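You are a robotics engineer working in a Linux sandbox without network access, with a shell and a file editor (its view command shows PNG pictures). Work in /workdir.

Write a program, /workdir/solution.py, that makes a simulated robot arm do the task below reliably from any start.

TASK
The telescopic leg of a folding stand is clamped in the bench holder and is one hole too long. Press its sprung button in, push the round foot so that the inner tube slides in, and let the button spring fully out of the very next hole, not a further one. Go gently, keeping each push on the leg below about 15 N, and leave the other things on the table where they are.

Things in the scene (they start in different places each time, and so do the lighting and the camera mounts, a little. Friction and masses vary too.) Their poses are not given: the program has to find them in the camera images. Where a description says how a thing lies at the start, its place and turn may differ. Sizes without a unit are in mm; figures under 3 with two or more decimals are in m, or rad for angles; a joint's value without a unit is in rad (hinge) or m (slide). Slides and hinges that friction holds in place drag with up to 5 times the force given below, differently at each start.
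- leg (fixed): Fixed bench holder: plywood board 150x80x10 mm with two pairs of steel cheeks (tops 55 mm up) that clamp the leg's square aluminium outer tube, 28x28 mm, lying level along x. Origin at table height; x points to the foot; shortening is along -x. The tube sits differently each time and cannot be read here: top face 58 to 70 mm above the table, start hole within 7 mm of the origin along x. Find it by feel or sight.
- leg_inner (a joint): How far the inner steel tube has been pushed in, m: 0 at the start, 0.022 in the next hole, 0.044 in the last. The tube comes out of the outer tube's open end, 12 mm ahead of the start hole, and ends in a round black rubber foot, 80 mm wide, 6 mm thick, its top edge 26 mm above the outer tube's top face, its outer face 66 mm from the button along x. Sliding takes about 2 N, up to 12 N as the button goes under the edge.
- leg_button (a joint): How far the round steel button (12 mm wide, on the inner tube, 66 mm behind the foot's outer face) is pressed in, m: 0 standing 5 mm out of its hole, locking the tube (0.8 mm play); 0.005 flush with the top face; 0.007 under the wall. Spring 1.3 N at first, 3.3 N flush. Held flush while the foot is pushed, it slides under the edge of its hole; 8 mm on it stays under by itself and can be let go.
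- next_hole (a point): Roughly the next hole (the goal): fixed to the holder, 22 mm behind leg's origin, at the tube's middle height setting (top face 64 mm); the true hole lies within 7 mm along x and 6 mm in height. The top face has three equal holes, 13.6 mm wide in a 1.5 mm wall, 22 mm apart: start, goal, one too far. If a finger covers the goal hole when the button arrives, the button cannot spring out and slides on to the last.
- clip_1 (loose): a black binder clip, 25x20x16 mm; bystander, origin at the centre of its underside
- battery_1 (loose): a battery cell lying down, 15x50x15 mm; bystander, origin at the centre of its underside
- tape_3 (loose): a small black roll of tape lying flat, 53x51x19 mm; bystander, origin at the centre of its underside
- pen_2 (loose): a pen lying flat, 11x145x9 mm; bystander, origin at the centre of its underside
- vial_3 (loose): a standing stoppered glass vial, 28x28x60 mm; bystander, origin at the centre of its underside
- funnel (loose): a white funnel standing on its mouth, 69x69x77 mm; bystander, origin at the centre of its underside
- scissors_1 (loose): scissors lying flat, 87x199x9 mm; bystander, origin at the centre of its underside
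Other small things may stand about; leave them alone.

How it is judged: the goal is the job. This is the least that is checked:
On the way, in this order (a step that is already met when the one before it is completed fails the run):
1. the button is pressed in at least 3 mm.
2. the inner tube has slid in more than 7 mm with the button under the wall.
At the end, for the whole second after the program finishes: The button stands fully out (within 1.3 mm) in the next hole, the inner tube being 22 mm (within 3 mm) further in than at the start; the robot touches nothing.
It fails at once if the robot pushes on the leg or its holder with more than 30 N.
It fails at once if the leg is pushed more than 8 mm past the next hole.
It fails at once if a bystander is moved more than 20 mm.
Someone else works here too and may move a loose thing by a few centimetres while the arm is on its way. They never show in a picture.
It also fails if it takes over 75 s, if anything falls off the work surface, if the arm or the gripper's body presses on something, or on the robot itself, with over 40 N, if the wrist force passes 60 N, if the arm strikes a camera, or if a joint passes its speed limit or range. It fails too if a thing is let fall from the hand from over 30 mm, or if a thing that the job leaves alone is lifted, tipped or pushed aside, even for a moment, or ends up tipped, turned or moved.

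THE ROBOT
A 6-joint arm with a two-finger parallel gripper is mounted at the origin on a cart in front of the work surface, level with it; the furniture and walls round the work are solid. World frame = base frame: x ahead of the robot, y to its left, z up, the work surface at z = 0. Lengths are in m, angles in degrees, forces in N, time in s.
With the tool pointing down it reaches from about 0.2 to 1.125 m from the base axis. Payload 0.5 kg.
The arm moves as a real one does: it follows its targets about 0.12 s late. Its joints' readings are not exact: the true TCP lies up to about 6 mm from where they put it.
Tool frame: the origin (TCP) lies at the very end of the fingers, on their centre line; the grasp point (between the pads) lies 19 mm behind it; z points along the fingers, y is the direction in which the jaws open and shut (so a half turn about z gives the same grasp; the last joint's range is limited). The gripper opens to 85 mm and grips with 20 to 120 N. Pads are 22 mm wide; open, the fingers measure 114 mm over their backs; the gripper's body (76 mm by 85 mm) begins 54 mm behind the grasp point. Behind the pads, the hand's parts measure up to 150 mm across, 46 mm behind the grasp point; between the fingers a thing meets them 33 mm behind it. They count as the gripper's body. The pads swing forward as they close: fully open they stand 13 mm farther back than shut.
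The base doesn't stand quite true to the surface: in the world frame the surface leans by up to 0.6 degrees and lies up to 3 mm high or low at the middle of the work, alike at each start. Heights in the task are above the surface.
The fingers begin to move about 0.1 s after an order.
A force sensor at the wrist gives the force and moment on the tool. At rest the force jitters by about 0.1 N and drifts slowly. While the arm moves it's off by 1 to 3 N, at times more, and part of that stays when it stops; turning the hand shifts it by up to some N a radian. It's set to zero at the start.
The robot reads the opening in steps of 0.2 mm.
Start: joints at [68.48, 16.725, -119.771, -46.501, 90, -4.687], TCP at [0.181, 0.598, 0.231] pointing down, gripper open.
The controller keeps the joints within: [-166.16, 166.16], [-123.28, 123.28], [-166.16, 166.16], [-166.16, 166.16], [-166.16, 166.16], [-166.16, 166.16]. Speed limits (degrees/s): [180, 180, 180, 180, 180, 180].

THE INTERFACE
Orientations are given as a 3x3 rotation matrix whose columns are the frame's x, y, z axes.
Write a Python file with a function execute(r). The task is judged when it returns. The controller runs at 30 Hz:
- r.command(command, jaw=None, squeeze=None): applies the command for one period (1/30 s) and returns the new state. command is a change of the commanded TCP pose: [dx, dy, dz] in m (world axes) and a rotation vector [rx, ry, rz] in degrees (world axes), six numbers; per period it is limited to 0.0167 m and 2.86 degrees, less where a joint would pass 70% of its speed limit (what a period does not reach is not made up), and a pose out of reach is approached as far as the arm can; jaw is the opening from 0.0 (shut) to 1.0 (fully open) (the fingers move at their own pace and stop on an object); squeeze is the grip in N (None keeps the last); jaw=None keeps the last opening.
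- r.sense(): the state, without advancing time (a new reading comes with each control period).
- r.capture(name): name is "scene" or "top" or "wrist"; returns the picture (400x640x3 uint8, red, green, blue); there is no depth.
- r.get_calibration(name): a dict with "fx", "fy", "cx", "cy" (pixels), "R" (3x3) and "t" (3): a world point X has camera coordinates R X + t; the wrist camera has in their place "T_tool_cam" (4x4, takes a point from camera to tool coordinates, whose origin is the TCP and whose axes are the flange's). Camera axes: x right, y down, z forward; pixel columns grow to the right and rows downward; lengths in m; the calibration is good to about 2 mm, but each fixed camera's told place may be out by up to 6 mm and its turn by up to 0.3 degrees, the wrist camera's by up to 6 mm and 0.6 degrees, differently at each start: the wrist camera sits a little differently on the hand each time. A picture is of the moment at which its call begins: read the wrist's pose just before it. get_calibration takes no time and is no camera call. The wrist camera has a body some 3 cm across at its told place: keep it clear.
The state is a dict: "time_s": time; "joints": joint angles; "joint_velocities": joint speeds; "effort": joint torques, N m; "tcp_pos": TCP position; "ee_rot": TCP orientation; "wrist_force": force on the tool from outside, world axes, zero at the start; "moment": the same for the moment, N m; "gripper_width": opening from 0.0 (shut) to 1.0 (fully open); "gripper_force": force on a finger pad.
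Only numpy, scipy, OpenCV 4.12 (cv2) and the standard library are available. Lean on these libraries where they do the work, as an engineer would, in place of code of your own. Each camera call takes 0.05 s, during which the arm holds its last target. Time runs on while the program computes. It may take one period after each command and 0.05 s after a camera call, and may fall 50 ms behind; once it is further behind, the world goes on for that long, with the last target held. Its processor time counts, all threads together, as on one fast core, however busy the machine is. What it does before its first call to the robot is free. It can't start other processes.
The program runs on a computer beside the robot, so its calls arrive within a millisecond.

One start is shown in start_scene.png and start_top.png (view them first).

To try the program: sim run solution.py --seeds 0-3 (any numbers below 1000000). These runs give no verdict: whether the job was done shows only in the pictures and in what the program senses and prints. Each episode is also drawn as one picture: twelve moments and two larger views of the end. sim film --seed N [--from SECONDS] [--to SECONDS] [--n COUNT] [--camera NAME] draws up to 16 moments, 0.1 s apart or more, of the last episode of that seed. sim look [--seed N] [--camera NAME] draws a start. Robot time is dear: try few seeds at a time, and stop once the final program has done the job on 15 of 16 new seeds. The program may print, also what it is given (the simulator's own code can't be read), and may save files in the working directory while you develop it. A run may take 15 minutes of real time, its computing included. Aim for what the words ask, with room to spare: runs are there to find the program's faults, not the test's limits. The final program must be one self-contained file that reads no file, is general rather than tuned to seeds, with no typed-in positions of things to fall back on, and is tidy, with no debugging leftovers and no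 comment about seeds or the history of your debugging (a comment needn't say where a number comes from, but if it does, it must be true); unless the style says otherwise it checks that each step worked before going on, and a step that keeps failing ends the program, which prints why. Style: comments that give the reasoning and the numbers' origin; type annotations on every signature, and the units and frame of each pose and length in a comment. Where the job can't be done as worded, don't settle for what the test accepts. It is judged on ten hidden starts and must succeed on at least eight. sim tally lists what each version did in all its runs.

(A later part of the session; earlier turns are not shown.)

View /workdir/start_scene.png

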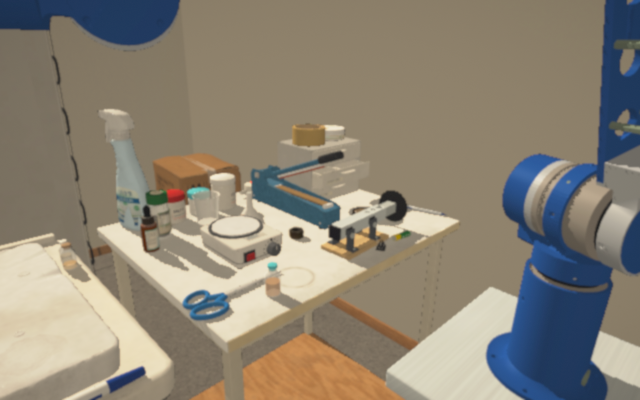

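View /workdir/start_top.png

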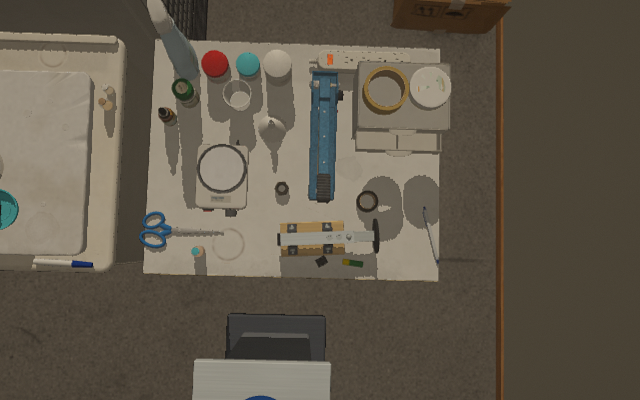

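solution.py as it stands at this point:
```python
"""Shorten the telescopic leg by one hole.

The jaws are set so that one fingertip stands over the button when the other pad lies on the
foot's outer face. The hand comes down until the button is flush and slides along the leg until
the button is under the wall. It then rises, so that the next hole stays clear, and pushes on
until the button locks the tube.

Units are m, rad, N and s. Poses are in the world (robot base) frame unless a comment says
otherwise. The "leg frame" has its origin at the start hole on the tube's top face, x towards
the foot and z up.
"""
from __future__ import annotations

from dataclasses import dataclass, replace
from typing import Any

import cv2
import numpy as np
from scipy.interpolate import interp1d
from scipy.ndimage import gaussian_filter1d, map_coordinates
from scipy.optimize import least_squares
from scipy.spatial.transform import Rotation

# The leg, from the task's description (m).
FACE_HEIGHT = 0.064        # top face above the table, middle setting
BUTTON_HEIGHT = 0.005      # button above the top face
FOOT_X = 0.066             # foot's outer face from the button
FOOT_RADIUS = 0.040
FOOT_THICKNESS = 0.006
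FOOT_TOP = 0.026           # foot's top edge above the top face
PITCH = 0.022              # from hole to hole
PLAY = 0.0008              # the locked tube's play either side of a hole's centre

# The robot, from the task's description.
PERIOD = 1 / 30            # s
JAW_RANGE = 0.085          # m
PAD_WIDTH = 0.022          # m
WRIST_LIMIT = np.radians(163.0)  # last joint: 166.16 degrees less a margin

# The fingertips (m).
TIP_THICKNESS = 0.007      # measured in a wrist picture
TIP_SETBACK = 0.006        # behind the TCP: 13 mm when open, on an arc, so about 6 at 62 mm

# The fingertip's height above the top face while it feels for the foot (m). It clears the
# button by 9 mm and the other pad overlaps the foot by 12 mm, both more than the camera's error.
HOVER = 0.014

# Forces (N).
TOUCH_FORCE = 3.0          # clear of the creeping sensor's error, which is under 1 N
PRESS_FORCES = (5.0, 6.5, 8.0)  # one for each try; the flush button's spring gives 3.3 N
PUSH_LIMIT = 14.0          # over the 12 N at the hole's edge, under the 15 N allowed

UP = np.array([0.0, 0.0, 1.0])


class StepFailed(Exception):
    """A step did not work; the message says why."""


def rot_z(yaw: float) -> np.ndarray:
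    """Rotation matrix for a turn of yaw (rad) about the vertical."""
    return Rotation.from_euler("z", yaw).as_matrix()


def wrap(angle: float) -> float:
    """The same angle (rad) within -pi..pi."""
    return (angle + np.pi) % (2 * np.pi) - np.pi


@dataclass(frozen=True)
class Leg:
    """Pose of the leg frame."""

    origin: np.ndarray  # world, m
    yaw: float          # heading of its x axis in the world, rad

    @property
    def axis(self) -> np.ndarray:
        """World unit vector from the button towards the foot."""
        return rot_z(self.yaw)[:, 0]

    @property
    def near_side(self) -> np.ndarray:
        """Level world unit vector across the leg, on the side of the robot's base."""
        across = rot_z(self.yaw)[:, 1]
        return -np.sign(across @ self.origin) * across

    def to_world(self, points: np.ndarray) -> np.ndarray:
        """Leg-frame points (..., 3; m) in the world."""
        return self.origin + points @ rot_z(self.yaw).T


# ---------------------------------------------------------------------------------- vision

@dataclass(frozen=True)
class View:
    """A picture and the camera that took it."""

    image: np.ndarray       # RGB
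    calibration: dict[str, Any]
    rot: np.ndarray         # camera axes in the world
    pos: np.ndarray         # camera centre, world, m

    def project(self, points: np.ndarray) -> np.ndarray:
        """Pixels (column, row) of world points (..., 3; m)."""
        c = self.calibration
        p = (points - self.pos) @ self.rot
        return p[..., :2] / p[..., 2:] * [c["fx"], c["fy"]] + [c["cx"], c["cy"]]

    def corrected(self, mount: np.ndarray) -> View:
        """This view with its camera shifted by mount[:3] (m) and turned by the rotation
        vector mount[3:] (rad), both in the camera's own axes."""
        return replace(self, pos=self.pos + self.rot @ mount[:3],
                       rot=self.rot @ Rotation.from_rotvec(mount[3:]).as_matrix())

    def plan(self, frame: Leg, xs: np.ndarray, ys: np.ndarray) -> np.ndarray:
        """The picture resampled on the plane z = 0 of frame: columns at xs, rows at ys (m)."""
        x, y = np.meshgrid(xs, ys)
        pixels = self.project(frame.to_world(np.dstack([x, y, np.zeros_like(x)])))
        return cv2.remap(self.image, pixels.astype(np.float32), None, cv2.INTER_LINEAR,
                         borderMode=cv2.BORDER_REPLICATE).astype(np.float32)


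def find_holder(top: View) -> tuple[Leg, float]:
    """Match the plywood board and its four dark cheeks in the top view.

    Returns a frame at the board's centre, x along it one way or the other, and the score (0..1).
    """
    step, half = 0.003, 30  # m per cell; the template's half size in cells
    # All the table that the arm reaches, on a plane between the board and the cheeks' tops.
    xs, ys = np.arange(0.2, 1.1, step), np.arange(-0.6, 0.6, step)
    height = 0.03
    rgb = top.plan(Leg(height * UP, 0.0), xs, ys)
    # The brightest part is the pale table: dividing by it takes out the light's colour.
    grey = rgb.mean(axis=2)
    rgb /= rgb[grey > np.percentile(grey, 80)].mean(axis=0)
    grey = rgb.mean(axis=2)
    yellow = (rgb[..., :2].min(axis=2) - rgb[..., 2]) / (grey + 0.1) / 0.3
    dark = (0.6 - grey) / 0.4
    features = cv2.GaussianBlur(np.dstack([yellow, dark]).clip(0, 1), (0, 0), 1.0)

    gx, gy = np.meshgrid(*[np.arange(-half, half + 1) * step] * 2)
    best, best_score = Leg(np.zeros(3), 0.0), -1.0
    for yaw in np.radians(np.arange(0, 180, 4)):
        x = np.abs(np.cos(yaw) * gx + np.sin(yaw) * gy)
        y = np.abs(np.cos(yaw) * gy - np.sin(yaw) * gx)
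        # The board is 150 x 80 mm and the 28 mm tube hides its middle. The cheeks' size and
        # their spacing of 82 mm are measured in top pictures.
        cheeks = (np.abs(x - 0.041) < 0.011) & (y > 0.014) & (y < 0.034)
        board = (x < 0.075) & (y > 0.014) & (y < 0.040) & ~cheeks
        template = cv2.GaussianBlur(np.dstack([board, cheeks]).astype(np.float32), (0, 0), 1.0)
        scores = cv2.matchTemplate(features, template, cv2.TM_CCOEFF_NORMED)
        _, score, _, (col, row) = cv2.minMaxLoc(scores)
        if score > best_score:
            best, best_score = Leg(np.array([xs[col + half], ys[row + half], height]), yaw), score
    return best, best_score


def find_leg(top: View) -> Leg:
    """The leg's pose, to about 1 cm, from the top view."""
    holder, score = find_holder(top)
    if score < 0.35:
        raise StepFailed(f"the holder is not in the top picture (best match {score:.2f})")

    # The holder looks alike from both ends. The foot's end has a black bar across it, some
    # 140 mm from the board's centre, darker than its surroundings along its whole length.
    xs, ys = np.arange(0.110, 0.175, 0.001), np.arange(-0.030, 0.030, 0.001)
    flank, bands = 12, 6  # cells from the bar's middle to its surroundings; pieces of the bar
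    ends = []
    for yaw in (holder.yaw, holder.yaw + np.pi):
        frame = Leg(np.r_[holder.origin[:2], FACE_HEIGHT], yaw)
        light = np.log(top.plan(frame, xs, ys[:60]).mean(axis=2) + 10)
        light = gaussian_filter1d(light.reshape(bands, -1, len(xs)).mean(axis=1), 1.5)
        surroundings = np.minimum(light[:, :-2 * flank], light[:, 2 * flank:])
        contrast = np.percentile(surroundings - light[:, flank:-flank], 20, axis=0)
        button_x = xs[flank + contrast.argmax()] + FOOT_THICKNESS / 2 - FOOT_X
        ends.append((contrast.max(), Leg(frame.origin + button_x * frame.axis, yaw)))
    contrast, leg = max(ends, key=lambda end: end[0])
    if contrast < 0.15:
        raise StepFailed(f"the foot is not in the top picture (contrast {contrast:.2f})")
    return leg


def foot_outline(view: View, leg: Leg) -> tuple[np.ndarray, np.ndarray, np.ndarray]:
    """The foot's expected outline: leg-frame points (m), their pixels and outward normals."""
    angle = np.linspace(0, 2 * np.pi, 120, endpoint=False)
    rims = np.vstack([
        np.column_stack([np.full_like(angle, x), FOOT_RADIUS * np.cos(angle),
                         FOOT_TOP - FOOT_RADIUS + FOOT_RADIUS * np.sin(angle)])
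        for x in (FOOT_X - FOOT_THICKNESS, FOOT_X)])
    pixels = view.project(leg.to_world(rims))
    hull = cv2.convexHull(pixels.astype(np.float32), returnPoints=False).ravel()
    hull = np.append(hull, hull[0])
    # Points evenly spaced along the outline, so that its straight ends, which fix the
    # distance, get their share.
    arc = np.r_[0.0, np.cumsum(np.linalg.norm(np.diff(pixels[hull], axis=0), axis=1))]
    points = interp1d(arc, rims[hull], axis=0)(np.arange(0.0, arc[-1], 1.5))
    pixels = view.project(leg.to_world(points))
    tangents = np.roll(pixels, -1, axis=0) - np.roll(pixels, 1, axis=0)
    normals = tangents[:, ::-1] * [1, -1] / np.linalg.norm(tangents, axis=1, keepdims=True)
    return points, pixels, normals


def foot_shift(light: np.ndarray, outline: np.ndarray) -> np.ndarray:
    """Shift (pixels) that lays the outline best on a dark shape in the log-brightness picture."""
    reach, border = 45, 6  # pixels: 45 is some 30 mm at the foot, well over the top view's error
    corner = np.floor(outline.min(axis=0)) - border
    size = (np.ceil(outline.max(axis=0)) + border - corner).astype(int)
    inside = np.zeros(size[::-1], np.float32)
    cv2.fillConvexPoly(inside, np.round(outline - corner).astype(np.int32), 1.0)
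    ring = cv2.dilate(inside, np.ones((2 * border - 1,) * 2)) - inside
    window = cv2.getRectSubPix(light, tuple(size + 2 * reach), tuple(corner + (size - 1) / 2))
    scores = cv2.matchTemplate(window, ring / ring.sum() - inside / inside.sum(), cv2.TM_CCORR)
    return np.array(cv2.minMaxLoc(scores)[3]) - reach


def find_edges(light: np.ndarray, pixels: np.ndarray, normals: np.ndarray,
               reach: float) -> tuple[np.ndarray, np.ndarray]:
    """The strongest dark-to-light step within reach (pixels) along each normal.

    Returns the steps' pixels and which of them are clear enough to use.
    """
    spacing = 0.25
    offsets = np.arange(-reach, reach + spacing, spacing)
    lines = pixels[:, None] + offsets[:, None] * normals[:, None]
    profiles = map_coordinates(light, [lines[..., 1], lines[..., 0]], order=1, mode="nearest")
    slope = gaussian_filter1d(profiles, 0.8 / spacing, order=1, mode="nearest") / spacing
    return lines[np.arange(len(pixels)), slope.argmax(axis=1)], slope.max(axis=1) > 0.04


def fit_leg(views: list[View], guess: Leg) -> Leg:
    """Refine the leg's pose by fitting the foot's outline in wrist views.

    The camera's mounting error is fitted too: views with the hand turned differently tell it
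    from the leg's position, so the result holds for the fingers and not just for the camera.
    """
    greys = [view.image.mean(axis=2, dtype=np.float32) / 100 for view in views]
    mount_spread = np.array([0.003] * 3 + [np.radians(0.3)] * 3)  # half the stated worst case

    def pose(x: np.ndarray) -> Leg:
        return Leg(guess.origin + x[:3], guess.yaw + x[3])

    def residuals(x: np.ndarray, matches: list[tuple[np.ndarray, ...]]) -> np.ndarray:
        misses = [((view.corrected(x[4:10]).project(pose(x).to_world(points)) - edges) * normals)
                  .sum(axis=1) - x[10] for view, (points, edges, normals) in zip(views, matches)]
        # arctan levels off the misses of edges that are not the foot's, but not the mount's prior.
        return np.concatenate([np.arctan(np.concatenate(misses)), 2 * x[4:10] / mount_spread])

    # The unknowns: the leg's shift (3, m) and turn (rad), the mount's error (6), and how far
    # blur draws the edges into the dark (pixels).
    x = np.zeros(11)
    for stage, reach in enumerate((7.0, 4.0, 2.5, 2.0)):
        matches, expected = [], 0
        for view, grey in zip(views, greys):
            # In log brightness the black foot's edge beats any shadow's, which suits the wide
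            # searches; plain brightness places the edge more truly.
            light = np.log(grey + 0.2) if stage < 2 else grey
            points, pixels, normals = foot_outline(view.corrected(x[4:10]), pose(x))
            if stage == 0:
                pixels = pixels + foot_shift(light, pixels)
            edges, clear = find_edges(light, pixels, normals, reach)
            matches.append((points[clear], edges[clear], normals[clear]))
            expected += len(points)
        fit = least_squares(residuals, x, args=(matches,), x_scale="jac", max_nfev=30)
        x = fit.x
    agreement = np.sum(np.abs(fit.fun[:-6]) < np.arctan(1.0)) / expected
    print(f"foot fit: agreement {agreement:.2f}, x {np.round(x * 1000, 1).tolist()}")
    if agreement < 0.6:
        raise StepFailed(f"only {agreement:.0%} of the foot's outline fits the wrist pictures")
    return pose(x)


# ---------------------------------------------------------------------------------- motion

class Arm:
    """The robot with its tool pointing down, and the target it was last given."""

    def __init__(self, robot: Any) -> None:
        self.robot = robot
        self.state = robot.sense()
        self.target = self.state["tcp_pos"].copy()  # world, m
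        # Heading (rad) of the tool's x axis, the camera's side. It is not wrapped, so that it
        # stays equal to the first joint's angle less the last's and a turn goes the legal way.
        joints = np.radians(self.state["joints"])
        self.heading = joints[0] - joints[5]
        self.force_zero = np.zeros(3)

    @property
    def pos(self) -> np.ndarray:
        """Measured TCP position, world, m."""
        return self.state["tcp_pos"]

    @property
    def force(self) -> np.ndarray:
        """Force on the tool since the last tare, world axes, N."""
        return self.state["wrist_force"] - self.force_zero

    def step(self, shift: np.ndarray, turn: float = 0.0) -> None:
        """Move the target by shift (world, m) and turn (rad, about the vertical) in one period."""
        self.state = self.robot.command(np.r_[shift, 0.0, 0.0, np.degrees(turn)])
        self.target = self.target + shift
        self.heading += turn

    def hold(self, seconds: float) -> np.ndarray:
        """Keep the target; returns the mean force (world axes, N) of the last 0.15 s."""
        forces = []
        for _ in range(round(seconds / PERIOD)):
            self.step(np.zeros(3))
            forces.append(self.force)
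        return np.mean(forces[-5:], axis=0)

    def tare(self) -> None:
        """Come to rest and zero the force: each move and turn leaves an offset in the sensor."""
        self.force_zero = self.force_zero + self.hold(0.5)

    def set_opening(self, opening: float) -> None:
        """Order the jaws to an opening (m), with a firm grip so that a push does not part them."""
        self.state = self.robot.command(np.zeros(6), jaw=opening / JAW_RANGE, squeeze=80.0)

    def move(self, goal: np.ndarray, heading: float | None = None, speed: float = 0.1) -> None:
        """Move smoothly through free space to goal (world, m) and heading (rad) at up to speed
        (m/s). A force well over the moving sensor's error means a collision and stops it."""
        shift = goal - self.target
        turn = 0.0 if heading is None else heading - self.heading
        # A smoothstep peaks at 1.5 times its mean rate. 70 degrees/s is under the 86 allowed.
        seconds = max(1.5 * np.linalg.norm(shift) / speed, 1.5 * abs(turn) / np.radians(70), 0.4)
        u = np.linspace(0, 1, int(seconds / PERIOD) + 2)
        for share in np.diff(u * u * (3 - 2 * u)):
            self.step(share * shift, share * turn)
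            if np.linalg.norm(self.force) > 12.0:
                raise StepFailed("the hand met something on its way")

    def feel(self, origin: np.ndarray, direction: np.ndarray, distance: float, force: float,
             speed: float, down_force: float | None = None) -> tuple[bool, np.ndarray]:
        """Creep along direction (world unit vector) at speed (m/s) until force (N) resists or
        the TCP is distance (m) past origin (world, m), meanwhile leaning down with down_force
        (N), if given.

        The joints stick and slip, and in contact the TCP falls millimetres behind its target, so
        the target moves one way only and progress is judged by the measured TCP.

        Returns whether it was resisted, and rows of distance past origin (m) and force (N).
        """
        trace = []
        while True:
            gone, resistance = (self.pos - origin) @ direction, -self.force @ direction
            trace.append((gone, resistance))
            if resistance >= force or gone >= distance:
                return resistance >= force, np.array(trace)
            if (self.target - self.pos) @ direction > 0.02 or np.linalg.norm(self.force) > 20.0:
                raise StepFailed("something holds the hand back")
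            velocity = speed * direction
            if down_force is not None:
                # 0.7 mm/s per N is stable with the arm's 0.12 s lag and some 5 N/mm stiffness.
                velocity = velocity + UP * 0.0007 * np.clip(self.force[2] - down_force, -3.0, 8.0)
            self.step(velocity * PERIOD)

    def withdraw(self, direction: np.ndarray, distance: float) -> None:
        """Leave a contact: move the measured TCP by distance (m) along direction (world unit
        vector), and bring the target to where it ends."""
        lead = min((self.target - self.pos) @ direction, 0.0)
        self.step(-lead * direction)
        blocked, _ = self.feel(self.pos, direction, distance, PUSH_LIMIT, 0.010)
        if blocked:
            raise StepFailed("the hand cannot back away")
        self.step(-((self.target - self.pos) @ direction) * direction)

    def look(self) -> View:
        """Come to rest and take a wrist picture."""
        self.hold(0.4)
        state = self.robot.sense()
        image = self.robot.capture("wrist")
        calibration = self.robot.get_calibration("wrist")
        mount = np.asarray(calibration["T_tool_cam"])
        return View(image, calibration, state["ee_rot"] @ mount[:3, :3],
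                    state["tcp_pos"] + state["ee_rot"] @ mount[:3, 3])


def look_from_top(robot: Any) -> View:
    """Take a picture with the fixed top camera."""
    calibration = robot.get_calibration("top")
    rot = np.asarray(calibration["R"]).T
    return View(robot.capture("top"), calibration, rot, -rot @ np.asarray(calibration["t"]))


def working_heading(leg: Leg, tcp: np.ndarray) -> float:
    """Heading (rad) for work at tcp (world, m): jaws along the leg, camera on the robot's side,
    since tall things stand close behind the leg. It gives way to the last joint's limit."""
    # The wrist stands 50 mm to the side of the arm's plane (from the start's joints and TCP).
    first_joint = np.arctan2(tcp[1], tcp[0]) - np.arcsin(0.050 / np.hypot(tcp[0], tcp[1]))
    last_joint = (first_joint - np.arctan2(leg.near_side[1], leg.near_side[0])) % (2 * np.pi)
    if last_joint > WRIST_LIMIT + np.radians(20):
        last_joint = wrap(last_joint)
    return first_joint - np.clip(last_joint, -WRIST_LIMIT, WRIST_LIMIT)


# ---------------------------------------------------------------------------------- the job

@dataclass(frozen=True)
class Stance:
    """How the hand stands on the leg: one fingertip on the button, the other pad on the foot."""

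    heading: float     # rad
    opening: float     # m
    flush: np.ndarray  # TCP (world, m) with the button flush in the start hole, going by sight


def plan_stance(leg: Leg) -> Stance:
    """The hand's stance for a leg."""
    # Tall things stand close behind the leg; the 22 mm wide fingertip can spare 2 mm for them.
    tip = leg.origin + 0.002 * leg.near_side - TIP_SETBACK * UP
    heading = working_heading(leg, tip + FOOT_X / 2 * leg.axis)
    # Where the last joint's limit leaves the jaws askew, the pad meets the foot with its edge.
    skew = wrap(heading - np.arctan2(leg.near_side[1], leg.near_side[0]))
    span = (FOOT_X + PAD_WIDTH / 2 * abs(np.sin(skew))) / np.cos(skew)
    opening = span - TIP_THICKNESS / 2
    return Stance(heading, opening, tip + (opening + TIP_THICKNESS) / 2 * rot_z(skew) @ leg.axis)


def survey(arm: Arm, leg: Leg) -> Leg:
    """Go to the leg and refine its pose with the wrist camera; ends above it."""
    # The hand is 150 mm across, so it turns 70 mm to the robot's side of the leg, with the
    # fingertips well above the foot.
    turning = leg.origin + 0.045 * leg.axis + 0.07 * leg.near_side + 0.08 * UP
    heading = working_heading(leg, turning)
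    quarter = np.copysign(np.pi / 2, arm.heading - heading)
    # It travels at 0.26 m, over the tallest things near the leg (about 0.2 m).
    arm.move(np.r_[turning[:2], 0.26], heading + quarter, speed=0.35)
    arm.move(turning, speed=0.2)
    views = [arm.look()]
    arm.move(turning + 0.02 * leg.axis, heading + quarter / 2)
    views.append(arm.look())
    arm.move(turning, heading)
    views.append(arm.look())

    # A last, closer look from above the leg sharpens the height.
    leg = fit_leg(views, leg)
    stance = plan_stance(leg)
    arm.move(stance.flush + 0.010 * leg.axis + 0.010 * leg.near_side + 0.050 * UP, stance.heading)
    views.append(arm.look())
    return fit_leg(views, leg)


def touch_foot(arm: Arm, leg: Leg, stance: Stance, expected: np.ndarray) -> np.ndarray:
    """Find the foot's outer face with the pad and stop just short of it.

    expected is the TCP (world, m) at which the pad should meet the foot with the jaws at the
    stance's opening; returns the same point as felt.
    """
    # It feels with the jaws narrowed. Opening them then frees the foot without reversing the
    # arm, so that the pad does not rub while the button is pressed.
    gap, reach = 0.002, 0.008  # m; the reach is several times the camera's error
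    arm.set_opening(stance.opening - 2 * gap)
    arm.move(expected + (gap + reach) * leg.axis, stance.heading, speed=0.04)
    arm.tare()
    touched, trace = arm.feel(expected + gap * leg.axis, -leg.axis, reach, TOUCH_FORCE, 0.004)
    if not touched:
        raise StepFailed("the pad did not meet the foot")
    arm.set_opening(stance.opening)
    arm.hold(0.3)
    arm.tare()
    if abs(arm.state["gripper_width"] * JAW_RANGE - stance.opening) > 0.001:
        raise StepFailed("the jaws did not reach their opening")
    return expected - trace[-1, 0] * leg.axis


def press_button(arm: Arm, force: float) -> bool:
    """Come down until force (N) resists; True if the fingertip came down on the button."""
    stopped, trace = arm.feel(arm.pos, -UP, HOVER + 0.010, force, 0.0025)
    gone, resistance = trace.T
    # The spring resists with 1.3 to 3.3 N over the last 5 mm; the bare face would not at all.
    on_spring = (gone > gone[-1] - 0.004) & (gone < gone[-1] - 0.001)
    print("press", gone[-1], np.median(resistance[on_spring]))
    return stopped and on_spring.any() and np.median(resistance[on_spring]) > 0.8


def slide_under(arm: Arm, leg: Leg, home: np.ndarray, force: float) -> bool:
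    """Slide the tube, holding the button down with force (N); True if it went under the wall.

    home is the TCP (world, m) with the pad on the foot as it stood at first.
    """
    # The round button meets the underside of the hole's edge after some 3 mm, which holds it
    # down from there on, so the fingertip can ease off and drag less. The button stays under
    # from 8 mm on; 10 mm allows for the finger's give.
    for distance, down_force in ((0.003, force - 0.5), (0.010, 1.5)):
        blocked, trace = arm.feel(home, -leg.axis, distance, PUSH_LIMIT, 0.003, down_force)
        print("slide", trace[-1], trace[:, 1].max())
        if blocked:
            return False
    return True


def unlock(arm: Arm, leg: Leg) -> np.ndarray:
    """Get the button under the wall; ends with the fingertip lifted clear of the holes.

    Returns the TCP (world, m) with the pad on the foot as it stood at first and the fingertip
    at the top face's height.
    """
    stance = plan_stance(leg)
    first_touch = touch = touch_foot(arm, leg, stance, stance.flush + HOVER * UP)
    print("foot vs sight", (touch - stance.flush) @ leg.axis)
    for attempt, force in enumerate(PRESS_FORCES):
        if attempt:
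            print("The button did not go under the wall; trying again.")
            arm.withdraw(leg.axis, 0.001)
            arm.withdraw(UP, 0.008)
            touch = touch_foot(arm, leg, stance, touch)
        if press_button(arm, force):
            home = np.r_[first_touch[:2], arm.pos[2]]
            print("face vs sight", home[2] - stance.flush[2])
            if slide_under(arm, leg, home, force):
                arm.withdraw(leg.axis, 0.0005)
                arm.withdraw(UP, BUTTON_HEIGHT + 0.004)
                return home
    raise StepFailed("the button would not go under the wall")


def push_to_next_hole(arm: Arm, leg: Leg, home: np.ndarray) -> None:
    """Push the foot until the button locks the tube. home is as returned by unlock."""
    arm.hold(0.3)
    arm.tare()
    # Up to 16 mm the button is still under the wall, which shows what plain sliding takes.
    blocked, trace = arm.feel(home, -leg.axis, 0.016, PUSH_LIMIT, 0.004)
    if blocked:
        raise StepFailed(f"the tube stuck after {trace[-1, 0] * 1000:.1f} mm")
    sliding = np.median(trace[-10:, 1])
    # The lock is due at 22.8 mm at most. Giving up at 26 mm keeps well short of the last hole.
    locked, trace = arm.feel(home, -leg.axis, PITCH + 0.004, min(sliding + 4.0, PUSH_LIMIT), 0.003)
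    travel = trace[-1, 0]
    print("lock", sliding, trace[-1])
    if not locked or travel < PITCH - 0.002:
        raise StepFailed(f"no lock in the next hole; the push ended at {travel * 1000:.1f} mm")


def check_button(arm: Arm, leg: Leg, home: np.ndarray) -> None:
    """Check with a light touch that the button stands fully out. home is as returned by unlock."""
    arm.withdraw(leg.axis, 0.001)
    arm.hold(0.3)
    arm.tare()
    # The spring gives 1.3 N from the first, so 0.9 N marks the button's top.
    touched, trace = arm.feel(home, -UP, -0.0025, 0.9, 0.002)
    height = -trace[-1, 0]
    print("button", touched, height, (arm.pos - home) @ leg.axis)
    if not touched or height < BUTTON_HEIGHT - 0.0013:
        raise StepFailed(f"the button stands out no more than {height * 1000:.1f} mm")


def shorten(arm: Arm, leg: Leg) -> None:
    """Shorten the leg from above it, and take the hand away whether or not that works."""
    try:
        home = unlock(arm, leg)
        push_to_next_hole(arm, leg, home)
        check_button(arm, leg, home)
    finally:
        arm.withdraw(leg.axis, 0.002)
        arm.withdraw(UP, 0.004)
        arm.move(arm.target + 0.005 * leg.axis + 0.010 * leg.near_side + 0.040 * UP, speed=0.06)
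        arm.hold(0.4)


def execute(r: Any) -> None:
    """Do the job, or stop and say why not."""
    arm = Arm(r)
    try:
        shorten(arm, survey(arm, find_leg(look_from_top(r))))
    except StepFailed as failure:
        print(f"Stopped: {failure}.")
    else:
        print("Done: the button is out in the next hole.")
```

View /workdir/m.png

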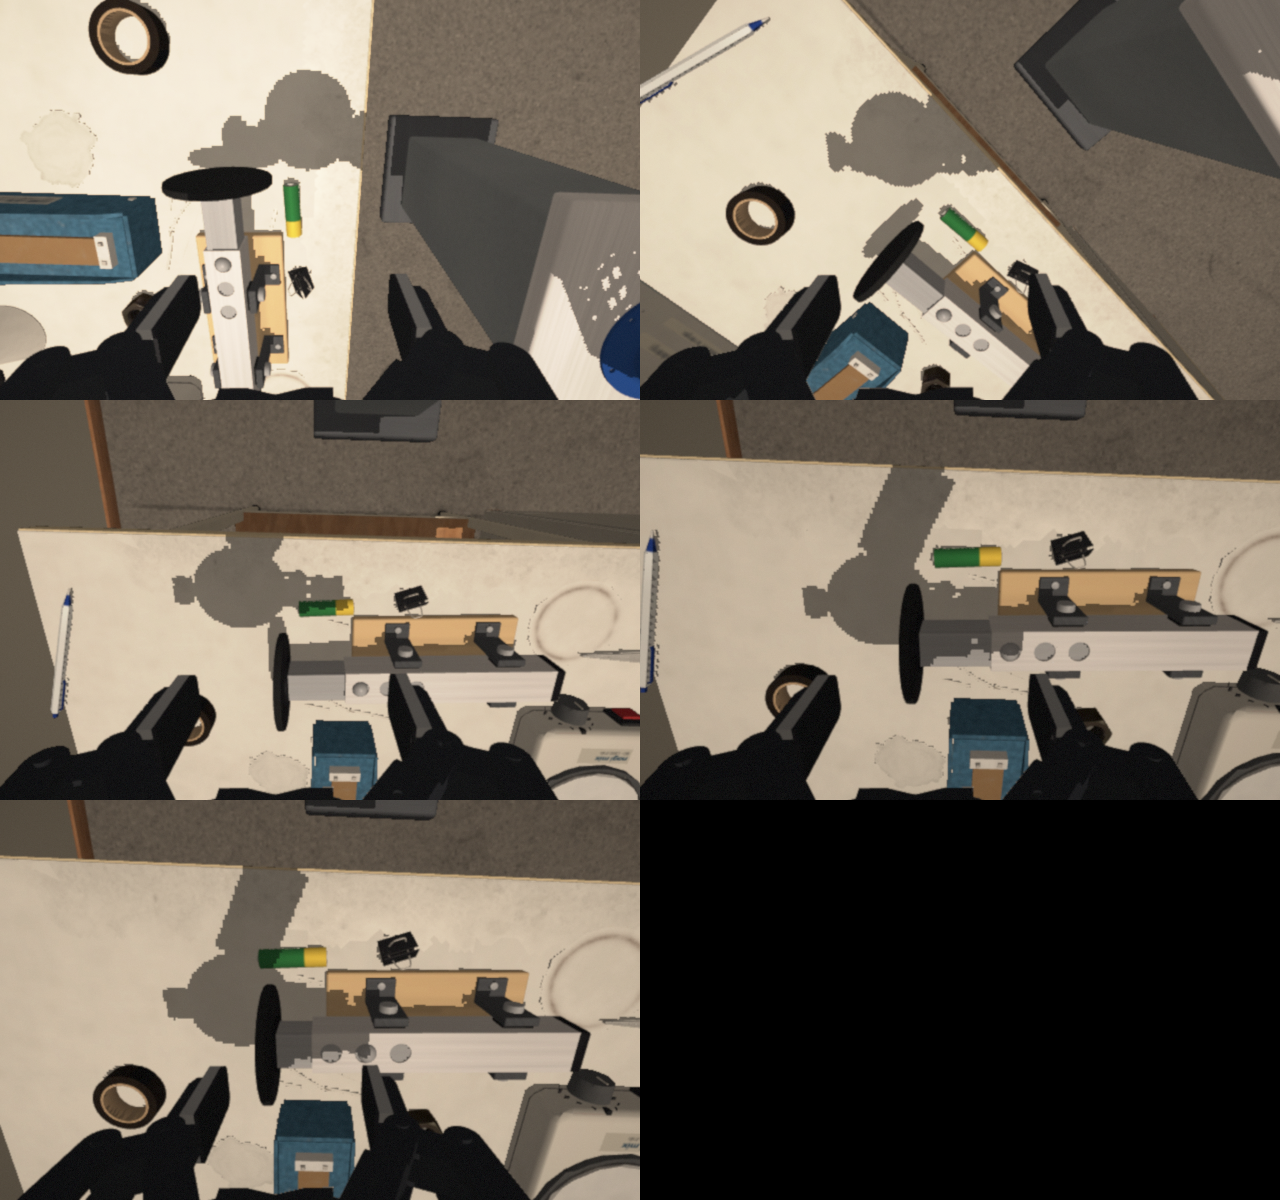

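```bash
cd /workdir; python3 - <<'E'
s=open('solution.py').read()
a=s.index("    def withdraw(self"); b=s.index("    def look(self")
s=s[:a]+'''    def withdraw(self, direction: np.ndarray, distance: float) -> None:
        """Leave a contact: move the measured TCP by distance (m) along direction (world)."""
        direction = direction / np.linalg.norm(direction)
        self.step(self.pos - self.target)  # let go of the lead that made the contact force
        blocked, _ = self.feel(self.pos, direction, distance, PUSH_LIMIT, 0.010)
        if blocked:
            raise StepFailed("the hand cannot back away")

'''+s[b:]
s=s.replace("PRESS_FORCES = (5.0, 6.5, 8.0)  # one for each try;","PRESS_FORCES = (4.8, 7.0)  # one for each try;")
s=s.replace('''            arm.withdraw(leg.axis, 0.001)
            arm.withdraw(UP, 0.008)
''','''            arm.withdraw(UP + 0.4 * leg.axis, 0.009)
''').replace('''                arm.withdraw(leg.axis, 0.0005)
                arm.withdraw(UP, BUTTON_HEIGHT + 0.004)
''','''                arm.withdraw(UP + 0.3 * leg.axis, BUTTON_HEIGHT + 0.004)
''').replace('''        arm.withdraw(leg.axis, 0.002)
        arm.withdraw(UP, 0.004)
''','''        arm.withdraw(UP + 0.5 * leg.axis, 0.004)
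''')
a=s.index("    # Up to 16 mm"); b=s.index("def check_button")
s=s[:a]+'''    # Short of the hole, the push shows what plain sliding takes.
    blocked, trace = arm.feel(home, -leg.axis, PITCH - 0.002, PUSH_LIMIT, 0.004)
    if blocked:
        raise StepFailed(f"the tube stuck after {trace[-1, 0] * 1000:.1f} mm")
    sliding = np.percentile(trace[:, 1], 85)
    # The lock is due by 22.8 mm. Giving up at 25.5 mm keeps well short of the last hole.
    locked, trace = arm.feel(home, -leg.axis, PITCH + 0.0035, min(sliding + 4.0, PUSH_LIMIT), 0.003)
    print("lock", sliding, trace[-1])
    if not locked:
        raise StepFailed("the button did not lock in the next hole")


'''+s[b:]
s=s.replace('''    arm.withdraw(leg.axis, 0.001)
    arm.hold(0.3)''','''    arm.withdraw(leg.axis, 0.001)
    arm.step((arm.pos - arm.target) @ leg.axis * leg.axis)
    arm.hold(0.3)''')
s=s.replace('''    stance = plan_stance(leg)
    first_touch''','''    stance = plan_stance(leg)
    print(leg, stance.opening)
    first_touch''')
open('solution.py','w').write(s)
E
cat > dev/fin.py <<'E'
import sys,pickle,numpy as np,cv2
out=[]
for k in sys.argv[1:]:
    log,pics=pickle.load(open(f'dev/log_{k}.pkl','rb'))
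    im=cv2.resize(pics[-1][1][170:330,230:450,::-1],None,fx=2,fy=2,interpolation=cv2.INTER_CUBIC); cv2.putText(im,k,(5,20),0,.6,(0,0,255),2); out.append(im)
while len(out)%3: out.append(0*out[0])
cv2.imwrite('m.png',np.vstack([np.hstack(out[k:k+3]) for k in range(0,len(out),3)]))
E
cat solution.py dev/wrap.py > dev/run.py; sim run dev/run.py --seeds 21,28,38,10 | tee dev/out.txt;  python3 dev/fin.py $(awk '/ log /{print $2}' dev/out.txt)
```

View /workdir/m.png

```text
seed 21: ran (41.98 s, 1.38 s of it while the program computed)
  peaks (forces smoothed over 0.04 s; joint_speed as a share of its limit): {'wrist_N': 14.07, 'joint_speed': 0.4}
  printed:
    foot fit: agreement 0.92, x [-3.8, -8.7, -5.4, 24.2, -0.7, 0.5, 0.2, 1.9, -4.9, -0.9, 655.5]
    foot fit: agreement 0.90, x [-0.0, -0.1, 0.6, -3.1, -0.0, 0.7, 0.2, 1.7, -7.3, 0.9, 691.0]
    Leg(origin=array([ 0.45005005, -0.12438343,  0.0591969 ]), yaw=np.float64(4.977838834362848)) 0.0625
    foot vs sight -9.965006689441001e-05
    press 0.01438809322560769 2.4742847157450116
    face vs sight 0.0007776867088299458
    slide [3.07587162e-03 1.05438188e+01] 10.905921634117613
    slide [4.43458905e-03 1.40528713e+01] 14.052871281055902
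    The button did not go under the wall; trying again.
    press 0.014171590935447245 0.17998657241835675
    Stopped: the button would not go under the wall.
    log 117213
seed 28: ran (40.2 s, 1.47 s of it while the program computed)
  peaks (forces smoothed over 0.04 s; joint_speed as a share of its limit): {'wrist_N': 14.98, 'joint_speed': 0.4}
  printed:
    foot fit: agreement 0.96, x [-0.2, -10.4, -8.2, -17.9, 0.9, 0.6, 0.2, -3.9, 1.0, 0.5, 602.2]
    foot fit: agreement 0.96, x [-0.1, -0.1, 0.8, -4.7, 1.5, 0.9, 0.3, -4.2, -1.1, 3.6, 670.3]
    Leg(origin=array([ 0.45310767, -0.1101228 ,  0.05661388]), yaw=np.float64(4.445377699346317)) 0.06483791756387103
    foot vs sight -0.0006709565747840659
    press 0.012298129138343286 1.939191413469656
    face vs sight 0.0029389704398842323
    slide [3.03540477e-03 6.90147801e+00] 6.926902279531478
    slide [4.32347202e-03 1.42428272e+01] 14.24282722000708
    The button did not go under the wall; trying again.
    press 0.012531571257673901 0.10428705697742002
    Stopped: the button would not go under the wall.
    log 99716
seed 38: ran (47.3 s, 1.2 s of it while the program computed)
  peaks (forces smoothed over 0.04 s; joint_speed as a share of its limit): {'wrist_N': 16.81, 'joint_speed': 0.39}
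  printed:
    foot fit: agreement 0.92, x [-3.5, -6.8, -4.1, 9.0, -1.5, -2.7, -0.9, 5.6, -2.5, -0.2, 666.3]
    foot fit: agreement 0.89, x [0.0, 0.2, -0.6, 2.9, -1.7, -2.9, -0.9, 5.9, -1.8, -3.0, 604.6]
    Leg(origin=array([ 0.46792447, -0.25564568,  0.05929115]), yaw=np.float64(5.038440022040268)) 0.0625
    foot vs sight -2.3954626914845714e-05
    press 0.01471020584255793 2.3516214463752894
    face vs sight 0.0005491887500862144
    slide [3.09320718e-03 9.67111663e+00] 12.155777729516892
    slide [0.01004324 6.79370015] 11.778219100845899
    lock 6.652894708343884 [ 0.02339402 10.91239267]
    button True 0.005330832408652092 -0.022491265123016323
    Done: the button is out in the next hole.
    log 86587
seed 10: ran (42.73 s, 1.07 s of it while the program computed)
  peaks (forces smoothed over 0.04 s; joint_speed as a share of its limit): {'wrist_N': 17.74, 'joint_speed': 0.4}
  printed:
    foot fit: agreement 0.98, x [-2.9, -5.4, -2.4, -0.3, 2.1, -4.1, -1.4, 2.7, 3.9, 1.1, 803.9]
    foot fit: agreement 0.93, x [0.0, -0.1, 0.0, -1.7, 2.4, -4.1, -1.4, 2.5, 2.8, 2.7, 812.8]
    Leg(origin=array([ 0.45785551, -0.14245326,  0.06165341]), yaw=np.float64(4.7452654026671865)) 0.0625
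    foot vs sight 6.183521126912408e-05
    press 0.011244674667167984 2.2782130335684085
    face vs sight 0.003490578921426367
    slide [3.00204999e-03 6.37273873e+00] 6.372738725107739
    slide [0.01002989 7.54449798] 10.407555925073922
    lock 6.818644509172489 [ 0.02354767 10.8241478 ]
    button True 0.005212243243943121 -0.02312455029958452
    Done: the button is out in the next hole.
    log 100918
seed 10 drawn, picture: /workdir/pics/film_10_10.png
seed 21 drawn, picture: /workdir/pics/film_10_21.png
seed 28 drawn, picture: /workdir/pics/film_10_28.png
seed 38 drawn, picture: /workdir/pics/film_10_38.png
4 run
```

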